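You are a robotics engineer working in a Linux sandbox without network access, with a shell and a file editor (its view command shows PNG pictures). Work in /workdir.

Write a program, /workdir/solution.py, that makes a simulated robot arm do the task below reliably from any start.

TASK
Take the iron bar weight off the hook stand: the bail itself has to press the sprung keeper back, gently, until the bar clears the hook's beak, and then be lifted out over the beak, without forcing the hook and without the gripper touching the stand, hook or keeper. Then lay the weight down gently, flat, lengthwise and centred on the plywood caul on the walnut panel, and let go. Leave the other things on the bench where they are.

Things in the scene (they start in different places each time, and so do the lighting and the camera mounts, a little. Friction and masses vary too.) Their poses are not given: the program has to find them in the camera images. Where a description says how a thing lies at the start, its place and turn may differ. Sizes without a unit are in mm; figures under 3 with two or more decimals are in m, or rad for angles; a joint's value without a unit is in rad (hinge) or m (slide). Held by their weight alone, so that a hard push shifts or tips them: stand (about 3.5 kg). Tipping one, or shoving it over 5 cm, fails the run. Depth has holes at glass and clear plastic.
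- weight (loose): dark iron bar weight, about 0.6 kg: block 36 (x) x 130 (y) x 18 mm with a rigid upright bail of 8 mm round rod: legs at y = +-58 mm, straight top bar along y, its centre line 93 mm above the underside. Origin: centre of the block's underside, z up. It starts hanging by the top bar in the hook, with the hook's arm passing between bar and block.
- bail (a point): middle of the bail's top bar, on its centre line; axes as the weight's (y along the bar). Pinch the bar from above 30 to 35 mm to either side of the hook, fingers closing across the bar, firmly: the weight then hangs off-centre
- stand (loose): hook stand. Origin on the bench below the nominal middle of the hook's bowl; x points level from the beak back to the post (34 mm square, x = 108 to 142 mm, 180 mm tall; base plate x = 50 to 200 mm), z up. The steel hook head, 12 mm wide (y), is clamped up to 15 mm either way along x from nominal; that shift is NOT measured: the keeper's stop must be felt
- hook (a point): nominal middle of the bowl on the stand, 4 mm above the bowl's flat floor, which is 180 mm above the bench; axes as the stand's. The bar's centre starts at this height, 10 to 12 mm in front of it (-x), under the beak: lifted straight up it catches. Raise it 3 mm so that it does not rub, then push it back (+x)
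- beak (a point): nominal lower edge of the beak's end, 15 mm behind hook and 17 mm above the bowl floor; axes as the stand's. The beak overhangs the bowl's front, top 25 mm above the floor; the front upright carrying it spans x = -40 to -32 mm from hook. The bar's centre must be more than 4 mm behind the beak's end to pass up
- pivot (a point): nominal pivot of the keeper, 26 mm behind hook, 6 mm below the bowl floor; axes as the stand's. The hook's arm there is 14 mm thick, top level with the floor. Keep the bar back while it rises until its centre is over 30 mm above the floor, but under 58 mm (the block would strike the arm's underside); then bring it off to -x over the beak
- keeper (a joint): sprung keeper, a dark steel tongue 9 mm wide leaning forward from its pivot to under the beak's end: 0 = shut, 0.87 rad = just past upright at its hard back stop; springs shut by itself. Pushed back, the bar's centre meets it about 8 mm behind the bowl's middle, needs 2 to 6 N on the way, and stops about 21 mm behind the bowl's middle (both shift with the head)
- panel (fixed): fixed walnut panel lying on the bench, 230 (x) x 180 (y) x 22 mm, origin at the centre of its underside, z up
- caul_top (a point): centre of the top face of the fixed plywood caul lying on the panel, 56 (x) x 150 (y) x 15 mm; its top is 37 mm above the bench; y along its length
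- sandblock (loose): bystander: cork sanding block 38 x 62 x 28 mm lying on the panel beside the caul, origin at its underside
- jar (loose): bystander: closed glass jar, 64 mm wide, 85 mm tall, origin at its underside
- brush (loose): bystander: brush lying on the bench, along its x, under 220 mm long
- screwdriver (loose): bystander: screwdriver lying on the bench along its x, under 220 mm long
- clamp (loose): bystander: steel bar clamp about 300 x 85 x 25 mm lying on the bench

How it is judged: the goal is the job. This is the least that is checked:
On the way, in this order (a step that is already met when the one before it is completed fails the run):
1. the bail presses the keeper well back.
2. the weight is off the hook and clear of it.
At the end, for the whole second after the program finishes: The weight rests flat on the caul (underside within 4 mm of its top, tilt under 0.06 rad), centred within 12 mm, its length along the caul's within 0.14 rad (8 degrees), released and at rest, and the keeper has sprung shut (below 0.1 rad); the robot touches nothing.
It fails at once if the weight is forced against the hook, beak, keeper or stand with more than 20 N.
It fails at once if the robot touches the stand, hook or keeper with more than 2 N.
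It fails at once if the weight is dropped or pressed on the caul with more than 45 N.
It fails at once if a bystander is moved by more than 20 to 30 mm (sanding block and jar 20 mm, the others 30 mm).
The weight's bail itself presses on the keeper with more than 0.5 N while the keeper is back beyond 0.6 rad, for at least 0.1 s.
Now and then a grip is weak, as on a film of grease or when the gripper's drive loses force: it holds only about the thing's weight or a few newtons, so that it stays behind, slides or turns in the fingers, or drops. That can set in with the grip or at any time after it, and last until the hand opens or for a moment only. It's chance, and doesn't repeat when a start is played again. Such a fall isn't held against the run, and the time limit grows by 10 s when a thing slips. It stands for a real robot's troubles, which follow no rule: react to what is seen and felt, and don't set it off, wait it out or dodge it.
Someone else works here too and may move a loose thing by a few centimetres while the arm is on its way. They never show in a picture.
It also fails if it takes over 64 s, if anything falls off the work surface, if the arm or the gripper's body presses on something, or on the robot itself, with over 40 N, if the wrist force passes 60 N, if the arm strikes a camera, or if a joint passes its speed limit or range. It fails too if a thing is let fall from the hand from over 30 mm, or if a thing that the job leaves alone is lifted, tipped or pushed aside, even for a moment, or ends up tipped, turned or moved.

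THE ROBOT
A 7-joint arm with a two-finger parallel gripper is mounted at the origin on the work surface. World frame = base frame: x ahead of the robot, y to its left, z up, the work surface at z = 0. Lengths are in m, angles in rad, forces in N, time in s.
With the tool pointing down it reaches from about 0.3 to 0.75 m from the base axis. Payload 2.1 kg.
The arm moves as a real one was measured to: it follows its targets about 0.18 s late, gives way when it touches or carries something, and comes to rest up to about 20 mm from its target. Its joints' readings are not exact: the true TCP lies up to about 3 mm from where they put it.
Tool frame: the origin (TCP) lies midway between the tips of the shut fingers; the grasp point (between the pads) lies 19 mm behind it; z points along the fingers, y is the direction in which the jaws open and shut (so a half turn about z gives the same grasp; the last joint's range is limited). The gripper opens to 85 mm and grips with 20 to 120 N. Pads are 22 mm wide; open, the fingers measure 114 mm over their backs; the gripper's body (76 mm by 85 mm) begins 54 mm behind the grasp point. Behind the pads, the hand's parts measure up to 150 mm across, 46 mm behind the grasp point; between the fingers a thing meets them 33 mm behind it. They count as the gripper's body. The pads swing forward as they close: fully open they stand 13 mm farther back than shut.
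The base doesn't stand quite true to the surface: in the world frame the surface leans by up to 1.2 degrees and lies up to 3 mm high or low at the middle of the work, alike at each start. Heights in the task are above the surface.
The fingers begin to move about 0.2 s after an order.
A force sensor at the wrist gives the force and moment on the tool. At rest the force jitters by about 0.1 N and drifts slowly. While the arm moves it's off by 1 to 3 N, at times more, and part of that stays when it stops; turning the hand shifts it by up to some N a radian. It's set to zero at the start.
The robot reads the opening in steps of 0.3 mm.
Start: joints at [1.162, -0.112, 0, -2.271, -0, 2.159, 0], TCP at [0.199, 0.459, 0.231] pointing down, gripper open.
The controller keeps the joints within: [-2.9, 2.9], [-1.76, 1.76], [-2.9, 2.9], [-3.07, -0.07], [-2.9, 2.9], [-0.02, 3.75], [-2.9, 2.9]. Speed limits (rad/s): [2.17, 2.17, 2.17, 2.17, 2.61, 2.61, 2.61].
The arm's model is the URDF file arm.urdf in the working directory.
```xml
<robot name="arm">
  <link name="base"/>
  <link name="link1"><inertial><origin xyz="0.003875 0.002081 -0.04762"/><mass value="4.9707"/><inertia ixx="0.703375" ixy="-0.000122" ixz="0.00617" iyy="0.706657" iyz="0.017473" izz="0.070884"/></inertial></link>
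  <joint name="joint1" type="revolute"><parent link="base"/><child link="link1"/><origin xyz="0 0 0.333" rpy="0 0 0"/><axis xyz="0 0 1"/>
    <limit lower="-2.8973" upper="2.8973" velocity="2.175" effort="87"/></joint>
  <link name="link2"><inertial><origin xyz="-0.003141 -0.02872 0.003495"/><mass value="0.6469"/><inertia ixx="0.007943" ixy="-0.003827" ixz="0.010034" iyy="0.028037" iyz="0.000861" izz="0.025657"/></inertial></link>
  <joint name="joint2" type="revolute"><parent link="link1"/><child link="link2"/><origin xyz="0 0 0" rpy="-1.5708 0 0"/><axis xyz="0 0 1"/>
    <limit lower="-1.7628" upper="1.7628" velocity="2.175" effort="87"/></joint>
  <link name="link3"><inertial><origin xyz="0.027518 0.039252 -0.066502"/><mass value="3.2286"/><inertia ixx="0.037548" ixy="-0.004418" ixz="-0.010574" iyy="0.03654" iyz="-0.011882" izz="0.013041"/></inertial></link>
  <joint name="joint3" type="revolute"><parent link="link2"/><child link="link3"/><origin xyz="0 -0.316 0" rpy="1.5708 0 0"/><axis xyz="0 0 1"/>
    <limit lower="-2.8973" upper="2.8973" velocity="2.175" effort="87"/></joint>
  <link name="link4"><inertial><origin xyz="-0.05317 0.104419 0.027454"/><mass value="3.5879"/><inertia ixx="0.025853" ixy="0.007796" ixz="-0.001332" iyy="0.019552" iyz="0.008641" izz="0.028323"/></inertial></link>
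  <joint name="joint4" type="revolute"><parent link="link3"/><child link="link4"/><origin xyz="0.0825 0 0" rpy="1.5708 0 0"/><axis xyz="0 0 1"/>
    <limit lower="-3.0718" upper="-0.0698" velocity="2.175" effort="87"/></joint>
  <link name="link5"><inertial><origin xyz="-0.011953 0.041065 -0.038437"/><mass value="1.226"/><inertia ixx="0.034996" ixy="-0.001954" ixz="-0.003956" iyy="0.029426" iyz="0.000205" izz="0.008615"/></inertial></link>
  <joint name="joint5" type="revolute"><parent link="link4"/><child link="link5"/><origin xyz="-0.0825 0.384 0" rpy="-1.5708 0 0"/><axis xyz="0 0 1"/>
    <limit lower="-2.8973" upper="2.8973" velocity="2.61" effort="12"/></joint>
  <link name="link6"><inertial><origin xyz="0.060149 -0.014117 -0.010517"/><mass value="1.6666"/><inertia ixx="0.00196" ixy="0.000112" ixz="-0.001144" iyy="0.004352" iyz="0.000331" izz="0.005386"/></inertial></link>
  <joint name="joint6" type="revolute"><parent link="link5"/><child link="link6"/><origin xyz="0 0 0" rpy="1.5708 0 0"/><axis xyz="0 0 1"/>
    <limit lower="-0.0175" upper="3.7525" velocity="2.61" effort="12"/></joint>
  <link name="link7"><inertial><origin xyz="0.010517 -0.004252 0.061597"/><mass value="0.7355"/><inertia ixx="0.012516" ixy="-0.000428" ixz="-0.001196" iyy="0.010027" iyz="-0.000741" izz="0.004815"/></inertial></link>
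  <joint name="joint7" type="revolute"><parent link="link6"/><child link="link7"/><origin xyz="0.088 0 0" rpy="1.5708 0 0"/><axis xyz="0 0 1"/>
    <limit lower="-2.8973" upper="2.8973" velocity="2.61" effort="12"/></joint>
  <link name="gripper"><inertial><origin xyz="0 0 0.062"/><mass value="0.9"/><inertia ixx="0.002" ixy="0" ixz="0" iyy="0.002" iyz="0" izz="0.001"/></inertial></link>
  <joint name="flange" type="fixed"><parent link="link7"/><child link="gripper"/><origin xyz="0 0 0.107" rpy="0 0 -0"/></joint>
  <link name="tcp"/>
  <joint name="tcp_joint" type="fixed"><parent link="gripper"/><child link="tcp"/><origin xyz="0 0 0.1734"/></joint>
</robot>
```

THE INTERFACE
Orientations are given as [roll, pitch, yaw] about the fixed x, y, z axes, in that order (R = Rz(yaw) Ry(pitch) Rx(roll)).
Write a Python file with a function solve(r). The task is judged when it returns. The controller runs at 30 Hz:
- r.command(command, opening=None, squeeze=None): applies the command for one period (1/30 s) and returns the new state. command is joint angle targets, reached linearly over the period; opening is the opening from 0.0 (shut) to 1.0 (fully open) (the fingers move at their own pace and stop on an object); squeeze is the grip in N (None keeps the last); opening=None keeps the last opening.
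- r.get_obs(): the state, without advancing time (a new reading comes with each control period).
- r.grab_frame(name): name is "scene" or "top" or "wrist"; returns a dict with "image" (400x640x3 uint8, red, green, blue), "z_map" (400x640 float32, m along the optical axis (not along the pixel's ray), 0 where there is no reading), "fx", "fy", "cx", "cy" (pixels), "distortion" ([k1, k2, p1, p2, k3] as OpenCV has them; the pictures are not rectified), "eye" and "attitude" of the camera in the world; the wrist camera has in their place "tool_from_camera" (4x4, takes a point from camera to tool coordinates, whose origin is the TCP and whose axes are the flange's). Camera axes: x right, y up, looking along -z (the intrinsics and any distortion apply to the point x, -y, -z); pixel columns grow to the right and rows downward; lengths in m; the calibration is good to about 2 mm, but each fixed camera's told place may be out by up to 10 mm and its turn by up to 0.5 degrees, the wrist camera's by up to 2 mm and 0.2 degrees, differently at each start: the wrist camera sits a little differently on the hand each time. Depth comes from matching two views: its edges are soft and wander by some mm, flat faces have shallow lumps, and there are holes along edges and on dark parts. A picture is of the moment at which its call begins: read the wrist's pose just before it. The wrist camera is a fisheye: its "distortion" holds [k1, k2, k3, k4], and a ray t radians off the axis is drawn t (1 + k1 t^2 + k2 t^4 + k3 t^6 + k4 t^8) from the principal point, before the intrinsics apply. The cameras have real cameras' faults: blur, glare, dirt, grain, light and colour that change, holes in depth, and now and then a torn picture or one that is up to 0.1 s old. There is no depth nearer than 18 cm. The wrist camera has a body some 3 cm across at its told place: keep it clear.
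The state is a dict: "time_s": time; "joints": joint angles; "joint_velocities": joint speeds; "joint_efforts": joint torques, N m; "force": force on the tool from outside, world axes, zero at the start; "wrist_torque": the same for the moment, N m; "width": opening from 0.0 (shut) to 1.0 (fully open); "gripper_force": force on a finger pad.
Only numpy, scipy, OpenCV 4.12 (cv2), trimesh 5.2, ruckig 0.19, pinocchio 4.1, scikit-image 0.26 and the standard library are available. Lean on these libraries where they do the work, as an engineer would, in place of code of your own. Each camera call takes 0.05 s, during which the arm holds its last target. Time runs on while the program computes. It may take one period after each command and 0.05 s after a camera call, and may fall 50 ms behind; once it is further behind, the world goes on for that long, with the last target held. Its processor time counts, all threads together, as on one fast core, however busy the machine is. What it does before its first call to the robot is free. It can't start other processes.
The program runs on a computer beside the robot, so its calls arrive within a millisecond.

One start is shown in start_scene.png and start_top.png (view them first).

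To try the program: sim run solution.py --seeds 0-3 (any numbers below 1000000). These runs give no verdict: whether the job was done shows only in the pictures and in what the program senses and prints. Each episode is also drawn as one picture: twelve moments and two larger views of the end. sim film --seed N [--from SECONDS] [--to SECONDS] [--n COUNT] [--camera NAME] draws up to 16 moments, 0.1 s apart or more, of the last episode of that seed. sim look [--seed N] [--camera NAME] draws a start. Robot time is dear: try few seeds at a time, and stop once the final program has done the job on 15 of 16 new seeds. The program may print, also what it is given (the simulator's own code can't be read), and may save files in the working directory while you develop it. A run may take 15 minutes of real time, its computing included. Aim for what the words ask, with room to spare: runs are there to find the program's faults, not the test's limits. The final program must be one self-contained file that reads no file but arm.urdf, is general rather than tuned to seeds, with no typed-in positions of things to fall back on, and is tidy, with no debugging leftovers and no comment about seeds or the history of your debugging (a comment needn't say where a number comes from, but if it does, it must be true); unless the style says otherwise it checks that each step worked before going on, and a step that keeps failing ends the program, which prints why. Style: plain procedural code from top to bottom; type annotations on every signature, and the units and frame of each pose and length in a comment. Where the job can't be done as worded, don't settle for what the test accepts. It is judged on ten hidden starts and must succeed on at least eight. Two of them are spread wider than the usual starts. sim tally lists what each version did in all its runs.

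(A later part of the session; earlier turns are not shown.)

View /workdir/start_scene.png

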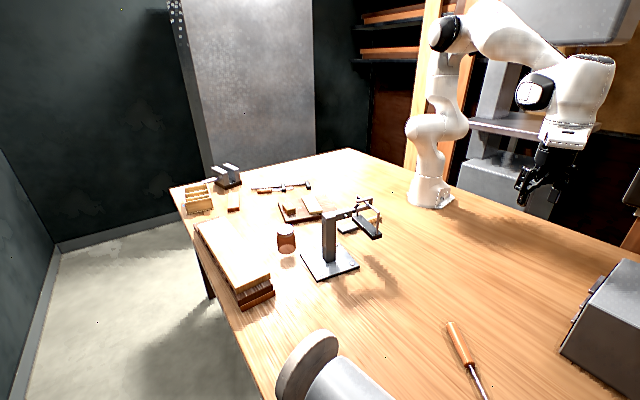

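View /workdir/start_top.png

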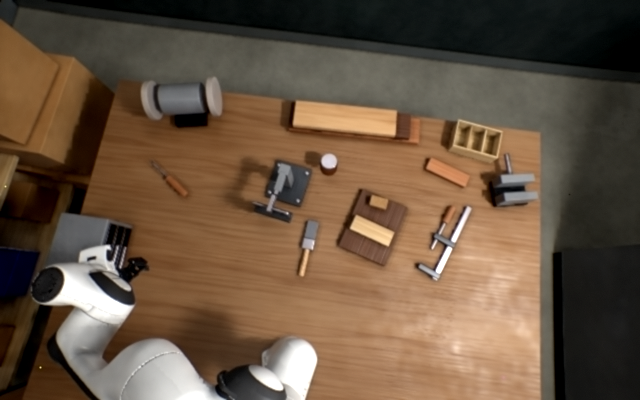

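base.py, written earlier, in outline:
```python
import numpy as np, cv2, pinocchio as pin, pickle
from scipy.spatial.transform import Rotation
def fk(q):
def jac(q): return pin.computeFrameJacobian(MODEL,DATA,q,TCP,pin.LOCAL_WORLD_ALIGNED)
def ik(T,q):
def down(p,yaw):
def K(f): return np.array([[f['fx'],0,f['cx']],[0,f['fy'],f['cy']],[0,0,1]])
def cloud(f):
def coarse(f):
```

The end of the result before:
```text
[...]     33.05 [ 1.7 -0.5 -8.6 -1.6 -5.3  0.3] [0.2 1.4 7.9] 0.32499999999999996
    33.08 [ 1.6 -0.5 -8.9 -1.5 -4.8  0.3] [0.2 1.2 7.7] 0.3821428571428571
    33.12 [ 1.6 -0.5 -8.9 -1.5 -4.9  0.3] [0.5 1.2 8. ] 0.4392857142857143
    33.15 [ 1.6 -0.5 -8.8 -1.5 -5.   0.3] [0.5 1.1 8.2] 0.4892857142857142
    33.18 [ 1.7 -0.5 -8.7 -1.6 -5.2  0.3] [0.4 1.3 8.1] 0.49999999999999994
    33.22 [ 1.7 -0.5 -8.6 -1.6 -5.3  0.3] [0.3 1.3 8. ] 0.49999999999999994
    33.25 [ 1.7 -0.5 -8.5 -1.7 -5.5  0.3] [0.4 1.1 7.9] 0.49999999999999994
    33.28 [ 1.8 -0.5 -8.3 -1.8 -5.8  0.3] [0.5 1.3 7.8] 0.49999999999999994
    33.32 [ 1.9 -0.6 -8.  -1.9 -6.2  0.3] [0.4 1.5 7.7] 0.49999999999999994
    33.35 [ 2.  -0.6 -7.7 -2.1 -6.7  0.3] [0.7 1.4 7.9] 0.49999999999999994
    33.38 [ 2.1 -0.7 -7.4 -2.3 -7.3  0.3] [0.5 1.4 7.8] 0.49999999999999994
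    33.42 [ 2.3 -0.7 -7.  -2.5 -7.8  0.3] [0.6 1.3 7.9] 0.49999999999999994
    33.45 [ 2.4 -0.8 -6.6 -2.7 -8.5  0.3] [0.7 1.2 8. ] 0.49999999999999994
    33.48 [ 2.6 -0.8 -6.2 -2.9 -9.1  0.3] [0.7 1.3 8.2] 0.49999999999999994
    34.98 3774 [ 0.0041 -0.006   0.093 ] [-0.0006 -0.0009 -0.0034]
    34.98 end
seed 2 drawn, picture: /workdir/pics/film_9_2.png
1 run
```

View /workdir/pics/film_9_2.png

```bash
cd /workdir; awk '$1>16.55 && $1<18.2' out.txt; cat > v.py <<'E'
from base import *
import sys
d=pickle.load(open(f'data/r_{sys.argv[1]}.pkl','rb'));rows=[]
print([(i,f['name'],round(f['t'],1)) for i,f in enumerate(d['fr'])])
for i in map(int,sys.argv[2:]):
    f=d['fr'][i];P=cloud(f)
    h=cv2.applyColorMap(np.clip((P[...,2]+.01)/.23*255,0,255).astype('uint8'),cv2.COLORMAP_TURBO);h[f['z_map']==0]=0
    rows.append(np.hstack([f['image'][...,::-1],h]))
cv2.imwrite('a.png',np.vstack(rows))
E
python3 v.py 26886 5 6 7 8; python3 -c "
from base import *
d=pickle.load(open('data/r_26886.pkl','rb'))
for q,o in d['log'][::5]:
    if 25<o['time_s']<30.3 or 9<o['time_s']<11.9: print(round(o['time_s'],2),fk(o['joints'])[:3,3],o['force'].round(1),o['wrist_torque'].round(2),round(o['width']*85,1),round(o['gripper_force']))"
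```

View /workdir/a.png

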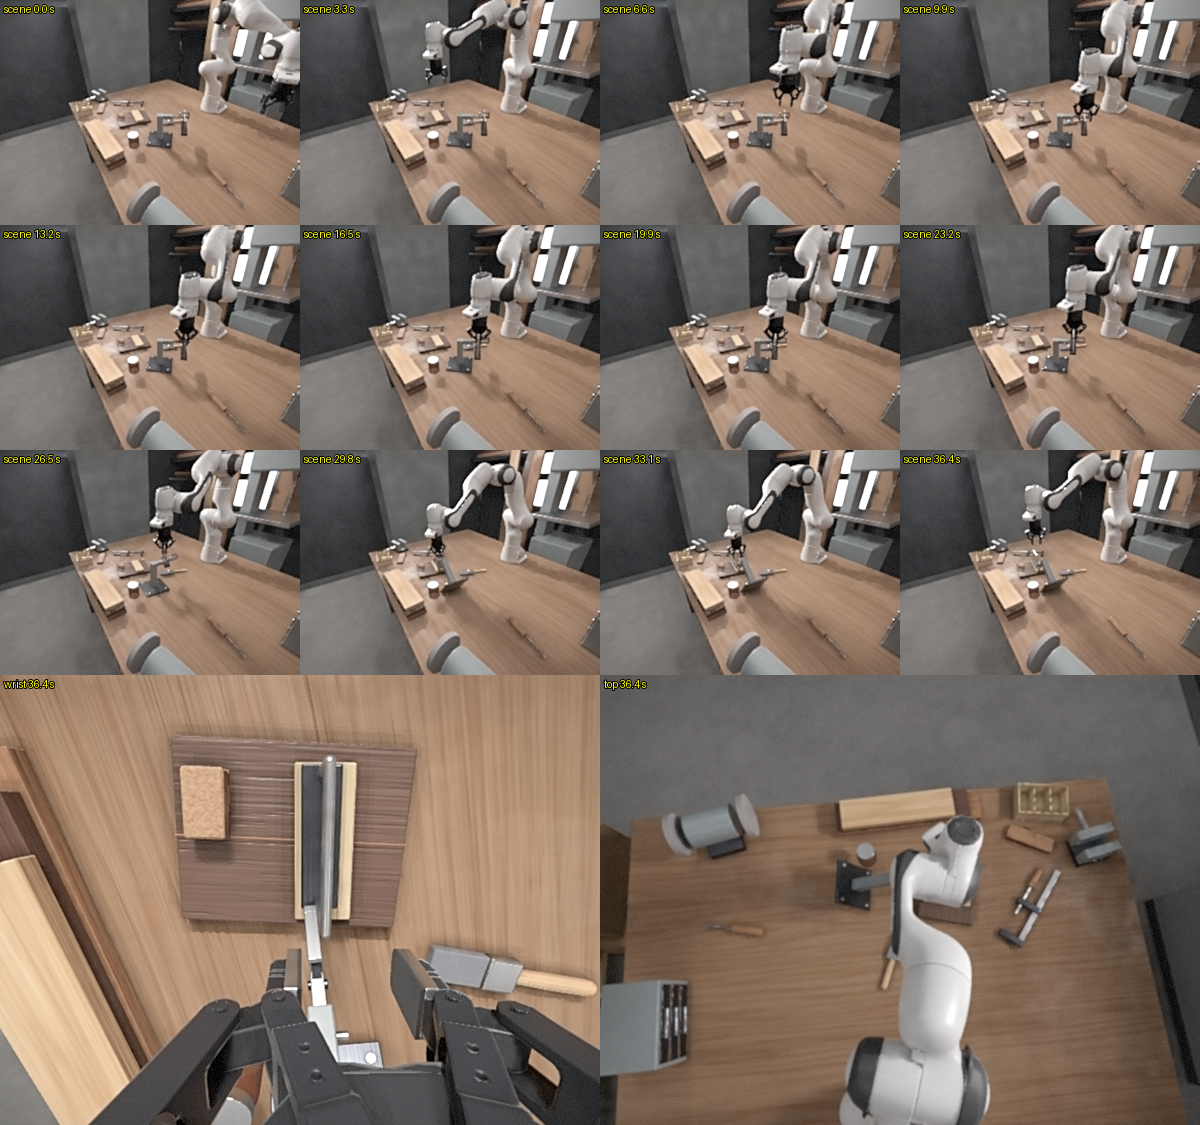

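```text
    16.57 [20.9 -0.6  8.4] [22.6 -0.6  7.9] [-4.7 -0.3 -5.7] [ 0.08  1.24 -0.17] 4.2 108
    16.60 [21.  -0.6  8.4] [22.8 -0.6  7.9] [-4.8 -0.4 -5.6] [ 0.06  1.26 -0.18] 4.2 108
    16.63 [21.2 -0.6  8.4] [22.9 -0.6  7.9] [-5.2 -0.4 -5.5] [ 0.06  1.28 -0.19] 4.2 108
    16.67 [21.3 -0.6  8.4] [23.1 -0.6  7.9] [-5.7 -0.4 -5.6] [ 0.05  1.42 -0.2 ] 4.2 108
    16.70 [21.3 -0.6  8.3] [23.3 -0.6  7.9] [-6.  -0.4 -5.3] [ 0.01  1.47 -0.2 ] 4.2 108
    16.73 [21.3 -0.6  8.3] [23.4 -0.6  7.9] [-5.9 -0.5 -5.2] [ 0.    1.52 -0.2 ] 4.2 108
    16.77 [21.3 -0.6  8.3] [23.6 -0.6  7.9] [-6.  -0.4 -5.2] [-0.    1.53 -0.21] 4.2 108
    16.80 [21.4 -0.6  8.3] [23.8 -0.6  7.9] [-6.1 -0.5 -5.1] [-0.01  1.55 -0.21] 4.2 108
    16.83 [21.4 -0.6  8.4] [23.9 -0.6  7.9] [-6.2 -0.5 -5.1] [ 0.    1.6  -0.22] 4.2 108
    16.87 [21.4 -0.6  8.3] [24.1 -0.6  7.9] [-6.4 -0.7 -5. ] [-0.02  1.66 -0.23] 4.2 108
    16.90 [21.5 -0.6  8.3] [24.3 -0.6  7.9] [-6.6 -0.7 -4.9] [-0.01  1.72 -0.23] 4.2 108
    16.93 [21.5 -0.6  8.3] [24.4 -0.6  7.9] [-6.9 -0.7 -4.8] [-0.02  1.78 -0.24] 4.2 108
    16.97 [21.5 -0.6  8.2] [24.6 -0.6  7.9] [-7.  -0.6 -4.8] [-0.02  1.83 -0.26] 4.2 108
    17.00 [21.6 -0.6  8.2] [24.8 -0.6  7.9] [-7.2 -0.7 -4.7] [-0.03  1.88 -0.27] 4.2 108
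    17.03 [21.6 -0.5  8.2] [24.9 -0.6  7.9] [-7.4 -0.7 -4.8] [-0.04  1.97 -0.27] 4.2 108
    17.07 [21.7 -0.6  8.2] [25.1 -0.6  7.9] [-7.9 -0.5 -4.8] [-0.04  2.05 -0.28] 4.2 108
    17.10 [21.7 -0.5  8.2] [25.3 -0.6  7.9] [-8.3 -0.5 -4.6] [-0.05  2.13 -0.29] 4.2 108
    17.13 [21.7 -0.6  8.2] [25.4 -0.6  7.9] [-8.5 -0.5 -4.6] [-0.05  2.18 -0.31] 4.2 108
    17.17 [21.8 -0.5  8.2] [25.6 -0.6  7.9] [-8.8 -0.7 -4.4] [-0.04  2.23 -0.31] 4.2 108
    17.20 [21.8 -0.6  8.2] [25.8 -0.6  7.9] [-8.9 -0.6 -4.5] [-0.04  2.28 -0.32] 4.2 108
    17.23 [21.9 -0.6  8.2] [25.9 -0.6  7.9] [-9.1 -0.5 -4.5] [-0.02  2.33 -0.33] 4.2 108
    17.27 [22.  -0.5  8.2] [26.1 -0.6  7.9] [-9.  -0.4 -4.6] [-0.01  2.31 -0.31] 4.2 108
    17.30 [22.4 -0.5  8.2] [26.3 -0.6  7.9] [-8.9 -0.3 -4.5] [ 0.03  2.26 -0.31] 4.2 108
    17.33 [22.8 -0.4  8.2] [26.4 -0.6  7.9] [-9.  -0.1 -4.6] [ 0.07  2.24 -0.3 ] 4.2 108
    17.37 [23.4 -0.4  8.2] [26.6 -0.6  7.9] [-9.   0.3 -4.6] [ 0.1   2.21 -0.3 ] 4.2 108
    17.40 [24.  -0.3  8.2] [26.8 -0.6  7.9] [-8.8  0.2 -4.6] [ 0.12  2.17 -0.3 ] 4.2 108
    17.43 [24.7 -0.3  8.2] [26.9 -0.6  7.9] [-8.5  0.1 -4.8] [ 0.13  2.14 -0.3 ] 4.2 108
    17.47 [25.4 -0.3  8.2] [27.1 -0.6  7.9] [-8.4 -0.1 -5.1] [ 0.15  2.11 -0.29] 4.2 108
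    17.50 [26.1 -0.3  8.2] [27.3 -0.6  7.9] [-8.   0.1 -5.1] [ 0.15  2.07 -0.29] 4.2 108
    17.53 [26.8 -0.2  8.2] [27.4 -0.6  7.9] [-7.8  0.3 -4.9] [ 0.16  2.03 -0.28] 4.2 108
    17.57 [27.4 -0.3  8.2] [27.6 -0.6  7.9] [-7.6  0.5 -4.8] [ 0.18  1.99 -0.27] 4.2 108
    17.60 [27.8 -0.3  8.2] [27.8 -0.6  7.9] [-7.1  0.6 -4.6] [ 0.21  1.92 -0.27] 4.2 108
    17.63 [28.  -0.4  8.2] [27.9 -0.6  7.9] [-6.9  0.6 -4.6] [ 0.29  1.86 -0.26] 4.2 108
    17.67 [28.1 -0.4  8.2] [28.1 -0.6  7.9] [-6.8  0.6 -4.8] [ 0.32  1.82 -0.25] 4.2 108
    17.70 [28.1 -0.4  8.2] [28.3 -0.6  7.9] [-6.8  0.7 -5. ] [ 0.31  1.77 -0.24] 4.2 108
    17.73 [28.1 -0.4  8.2] [28.4 -0.6  7.9] [-6.8  0.7 -4.9] [ 0.33  1.77 -0.23] 4.2 108
    17.77 [28.1 -0.4  8.2] [28.6 -0.6  7.9] [-6.7  0.8 -5. ] [ 0.33  1.75 -0.23] 4.2 108
    17.80 [28.1 -0.4  8.2] [28.8 -0.6  7.9] [-6.6  0.8 -4.9] [ 0.34  1.76 -0.24] 4.2 108
    17.83 [28.1 -0.4  8.2] [28.9 -0.6  7.9] [-6.7  0.9 -4.9] [ 0.33  1.75 -0.23] 4.2 108
    17.87 [28.1 -0.4  8.2] [29.1 -0.6  7.9] [-6.8  1.  -4.9] [ 0.31  1.76 -0.24] 4.2 108
    17.90 [28.1 -0.4  8.2] [29.3 -0.6  7.9] [-7.1  0.7 -4.9] [ 0.29  1.8  -0.25] 4.2 108
    17.93 [28.1 -0.4  8.2] [29.4 -0.6  7.9] [-7.3  0.4 -4.8] [ 0.24  1.86 -0.26] 4.2 108
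    17.97 [28.2 -0.3  8.2] [29.6 -0.6  7.9] [-7.4  0.3 -4.9] [ 0.19  1.93 -0.26] 4.2 108
    18.00 [28.2 -0.3  8.2] [29.8 -0.6  7.9] [-7.6  0.1 -4.7] [ 0.14  2.   -0.27] 4.2 108
    18.03 [28.2 -0.3  8.1] [29.9 -0.6  7.9] [-7.9 -0.2 -4.3] [ 0.09  2.05 -0.28] 4.2 108
    18.07 [28.2 -0.3  8.1] [30.1 -0.6  7.9] [-8.  -0.2 -4.3] [ 0.09  2.1  -0.3 ] 4.2 108
    18.10 [28.2 -0.3  8.1] [30.3 -0.6  7.9] [-8.4 -0.1 -4.3] [ 0.08  2.15 -0.3 ] 4.2 108
    18.13 [28.2 -0.3  8. ] [30.4 -0.6  7.9] [-8.6 -0.  -4.3] [ 0.08  2.2  -0.3 ] 4.2 108
    18.17 [28.3 -0.3  8.1] [30.6 -0.6  7.9] [-8.7 -0.  -4.2] [ 0.1   2.26 -0.31] 4.2 108
[(0, 'top', 0), (1, 'wrist', 3.5), (2, 'wrist', 6.0), (3, 'wrist', 7.5), (4, 'wrist', 10.6), (5, 'wrist', 11.8), (6, 'wrist', 23.6), (7, 'wrist', 25.3), (8, 'wrist', 30.0), (9, 'wrist', 35.0)]
9.13 [0.4864 0.1914 0.163 ] [ 0.1 -0.3 -0.3] [ 0.   -0.01  0.  ] 42.5 0
9.3 [0.4876 0.1924 0.1638] [ 0.2 -0.3 -0. ] [ 0.01  0.04 -0.  ] 42.5 0
9.47 [0.4877 0.1925 0.1638] [-0.  -0.1  0.1] [-0.    0.03 -0.02] 42.5 0
9.63 [0.4877 0.1925 0.1638] [-0.1 -0.4 -0. ] [-0.    0.03 -0.01] 42.5 0
9.8 [0.4875 0.1925 0.1637] [ 0.2 -0.4  0.1] [-0.01  0.02  0.02] 42.5 0
9.97 [0.4872 0.1924 0.1634] [-0.2 -0.4  0.1] [-0.01  0.03  0.02] 42.5 0
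10.13 [0.4872 0.1924 0.1634] [-0.1 -0.3 -0. ] [-0.01  0.03 -0.01] 42.5 0
10.3 [0.4872 0.1924 0.1634] [ 0.  -0.4 -0.1] [-0.01  0.03 -0.01] 42.5 0
10.47 [0.4869 0.1923 0.1633] [-0.2 -0.3 -0. ] [-0.01  0.02 -0.01] 42.5 0
10.68 [0.4869 0.1923 0.1633] [-0.3 -0.3 -0.2] [-0.01  0.05  0.  ] 42.5 0
10.85 [0.4868 0.1923 0.1632] [ 0.  -0.3 -0.1] [-0.01  0.02 -0.01] 38.9 0
11.02 [0.4868 0.1923 0.1632] [-0.3 -0.3 -0. ] [-0.01  0.02 -0.01] 14.3 0
11.18 [0.4867 0.1924 0.1633] [-0.3 -0.1  1.4] [ 0.04  0.13 -0.03] 4.2 108
11.35 [0.4867 0.1924 0.1633] [-0.2  0.1  1.4] [ 0.04  0.14 -0.02] 4.2 108
11.52 [0.4867 0.1924 0.1633] [-0.2  0.   1.2] [ 0.05  0.15 -0.02] 4.2 108
11.68 [0.4867 0.1924 0.1633] [-0.4 -0.2  1.1] [ 0.06  0.14 -0.02] 4.2 108
25.12 [0.4505 0.2254 0.2042] [-0.7  1.1 -6.2] [ 0.34 -0.01 -0.01] 4.2 108
25.28 [0.4509 0.2245 0.2042] [ 0.3 -0.8 -6.4] [ 0.03 -0.22 -0.02] 4.2 108
25.5 [0.4498 0.2246 0.2038] [-0.4 -0.1 -6.5] [ 0.16 -0.19  0.  ] 4.2 108
25.67 [0.4499 0.22   0.2039] [-0.4  1.5 -6.1] [ 0.42 -0.04 -0.02] 4.2 108
25.83 [0.457  0.1984 0.2042] [-0.8  1.4 -6.4] [ 0.43 -0.09 -0.01] 4.2 108
26.0 [0.4689 0.1595 0.2042] [ 0.9 -0.6 -6.7] [ 0.17 -0.16 -0.01] 4.2 108
26.17 [0.4811 0.1197 0.2045] [ 1.7  3.5 -8.3] [ 1.27 -0.59  0.03] 4.2 108
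26.33 [0.4915 0.081  0.2059] [ 1.   8.6 -5.2] [ 2.33 -0.41  0.07] 4.2 108
26.5 [0.501  0.0323 0.2055] [-4.9  9.4 -3.3] [2.64 1.22 0.03] 4.2 108
26.67 [ 0.51   -0.0264  0.2045] [-1.9  5.2 -4.1] [1.51 0.96 0.09] 4.2 108
26.83 [ 0.5284 -0.083   0.204 ] [-1.5  0.8 -6. ] [0.62 0.37 0.07] 4.2 108
27.0 [ 0.548  -0.1211  0.2034] [-3.1  4.  -5.2] [1.14 0.49 0.18] 4.2 108
27.17 [ 0.5589 -0.1465  0.2035] [-0.8  4.  -4.1] [1.45 0.48 0.12] 4.2 109
27.33 [ 0.5628 -0.1748  0.2034] [-2.4  2.3 -5.4] [0.68 0.43 0.11] 4.2 108
27.5 [ 0.5658 -0.1963  0.2031] [-0.8  2.  -1.8] [1.17 0.24 0.12] 4.2 111
27.67 [ 0.5662 -0.1961  0.2031] [-3.4 -2.7 -1. ] [-0.54  0.93  0.02] 4.2 111
27.83 [ 0.5678 -0.1961  0.2025] [-6.3 -3.5  9.4] [-0.61  1.39  0.03] 4.2 117
28.0 [ 0.5729 -0.1965  0.2013] [-7.2 -4.  25.8] [-0.96  1.66  0.08] 4.2 126
28.17 [ 0.5761 -0.1996  0.1987] [-10.   -9.1  40.2] [-2.39  1.81 -0.08] 4.2 133
28.33 [ 0.5787 -0.2101  0.1922] [ -8.9 -18.   49.5] [-4.88  1.05 -0.4 ] 4.2 135
28.5 [ 0.586  -0.222   0.1772] [ -0.9 -24.9  42.4] [-7.07 -0.95 -0.68] 4.2 127
28.67 [ 0.5753 -0.2072  0.1289] [  3.1 -17.    6.2] [-3.82 -0.2  -0.17] 4.2 113
28.83 [ 0.5698 -0.1692  0.1028] [ 0.5 -2.   9. ] [-0.88  0.28  0.07] 4.2 127
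29.0 [ 0.5688 -0.1561  0.103 ] [2.2 4.1 4.5] [ 0.8  -0.32 -0.02] 4.2 127
29.17 [ 0.5657 -0.1669  0.103 ] [0.9 2.7 1.3] [ 0.31 -0.14 -0.01] 4.2 126
29.33 [ 0.5608 -0.1825  0.1031] [ 0.8 -0.8 -3.3] [-0.32  0.05 -0.03] 4.2 126
29.5 [ 0.5592 -0.1874  0.1032] [-0.2 -2.1 -6.4] [-0.66  0.18 -0.07] 4.2 125
29.67 [ 0.5598 -0.1863  0.1035] [-1.  -2.1 -8.8] [-0.54  0.17 -0.02] 4.2 125
29.83 [ 0.5611 -0.1864  0.107 ] [ -0.8  -2.2 -10.6] [-0.45  0.15 -0.  ] 4.2 125
30.0 [ 0.5636 -0.1872  0.1137] [-0.6 -2.2 -8.8] [-0.27  0.11 -0.02] 4.2 125
30.22 [ 0.5662 -0.1881  0.1202] [-0.7 -0.3 -7. ] [-0.08  0.12 -0.01] 4.2 125
```

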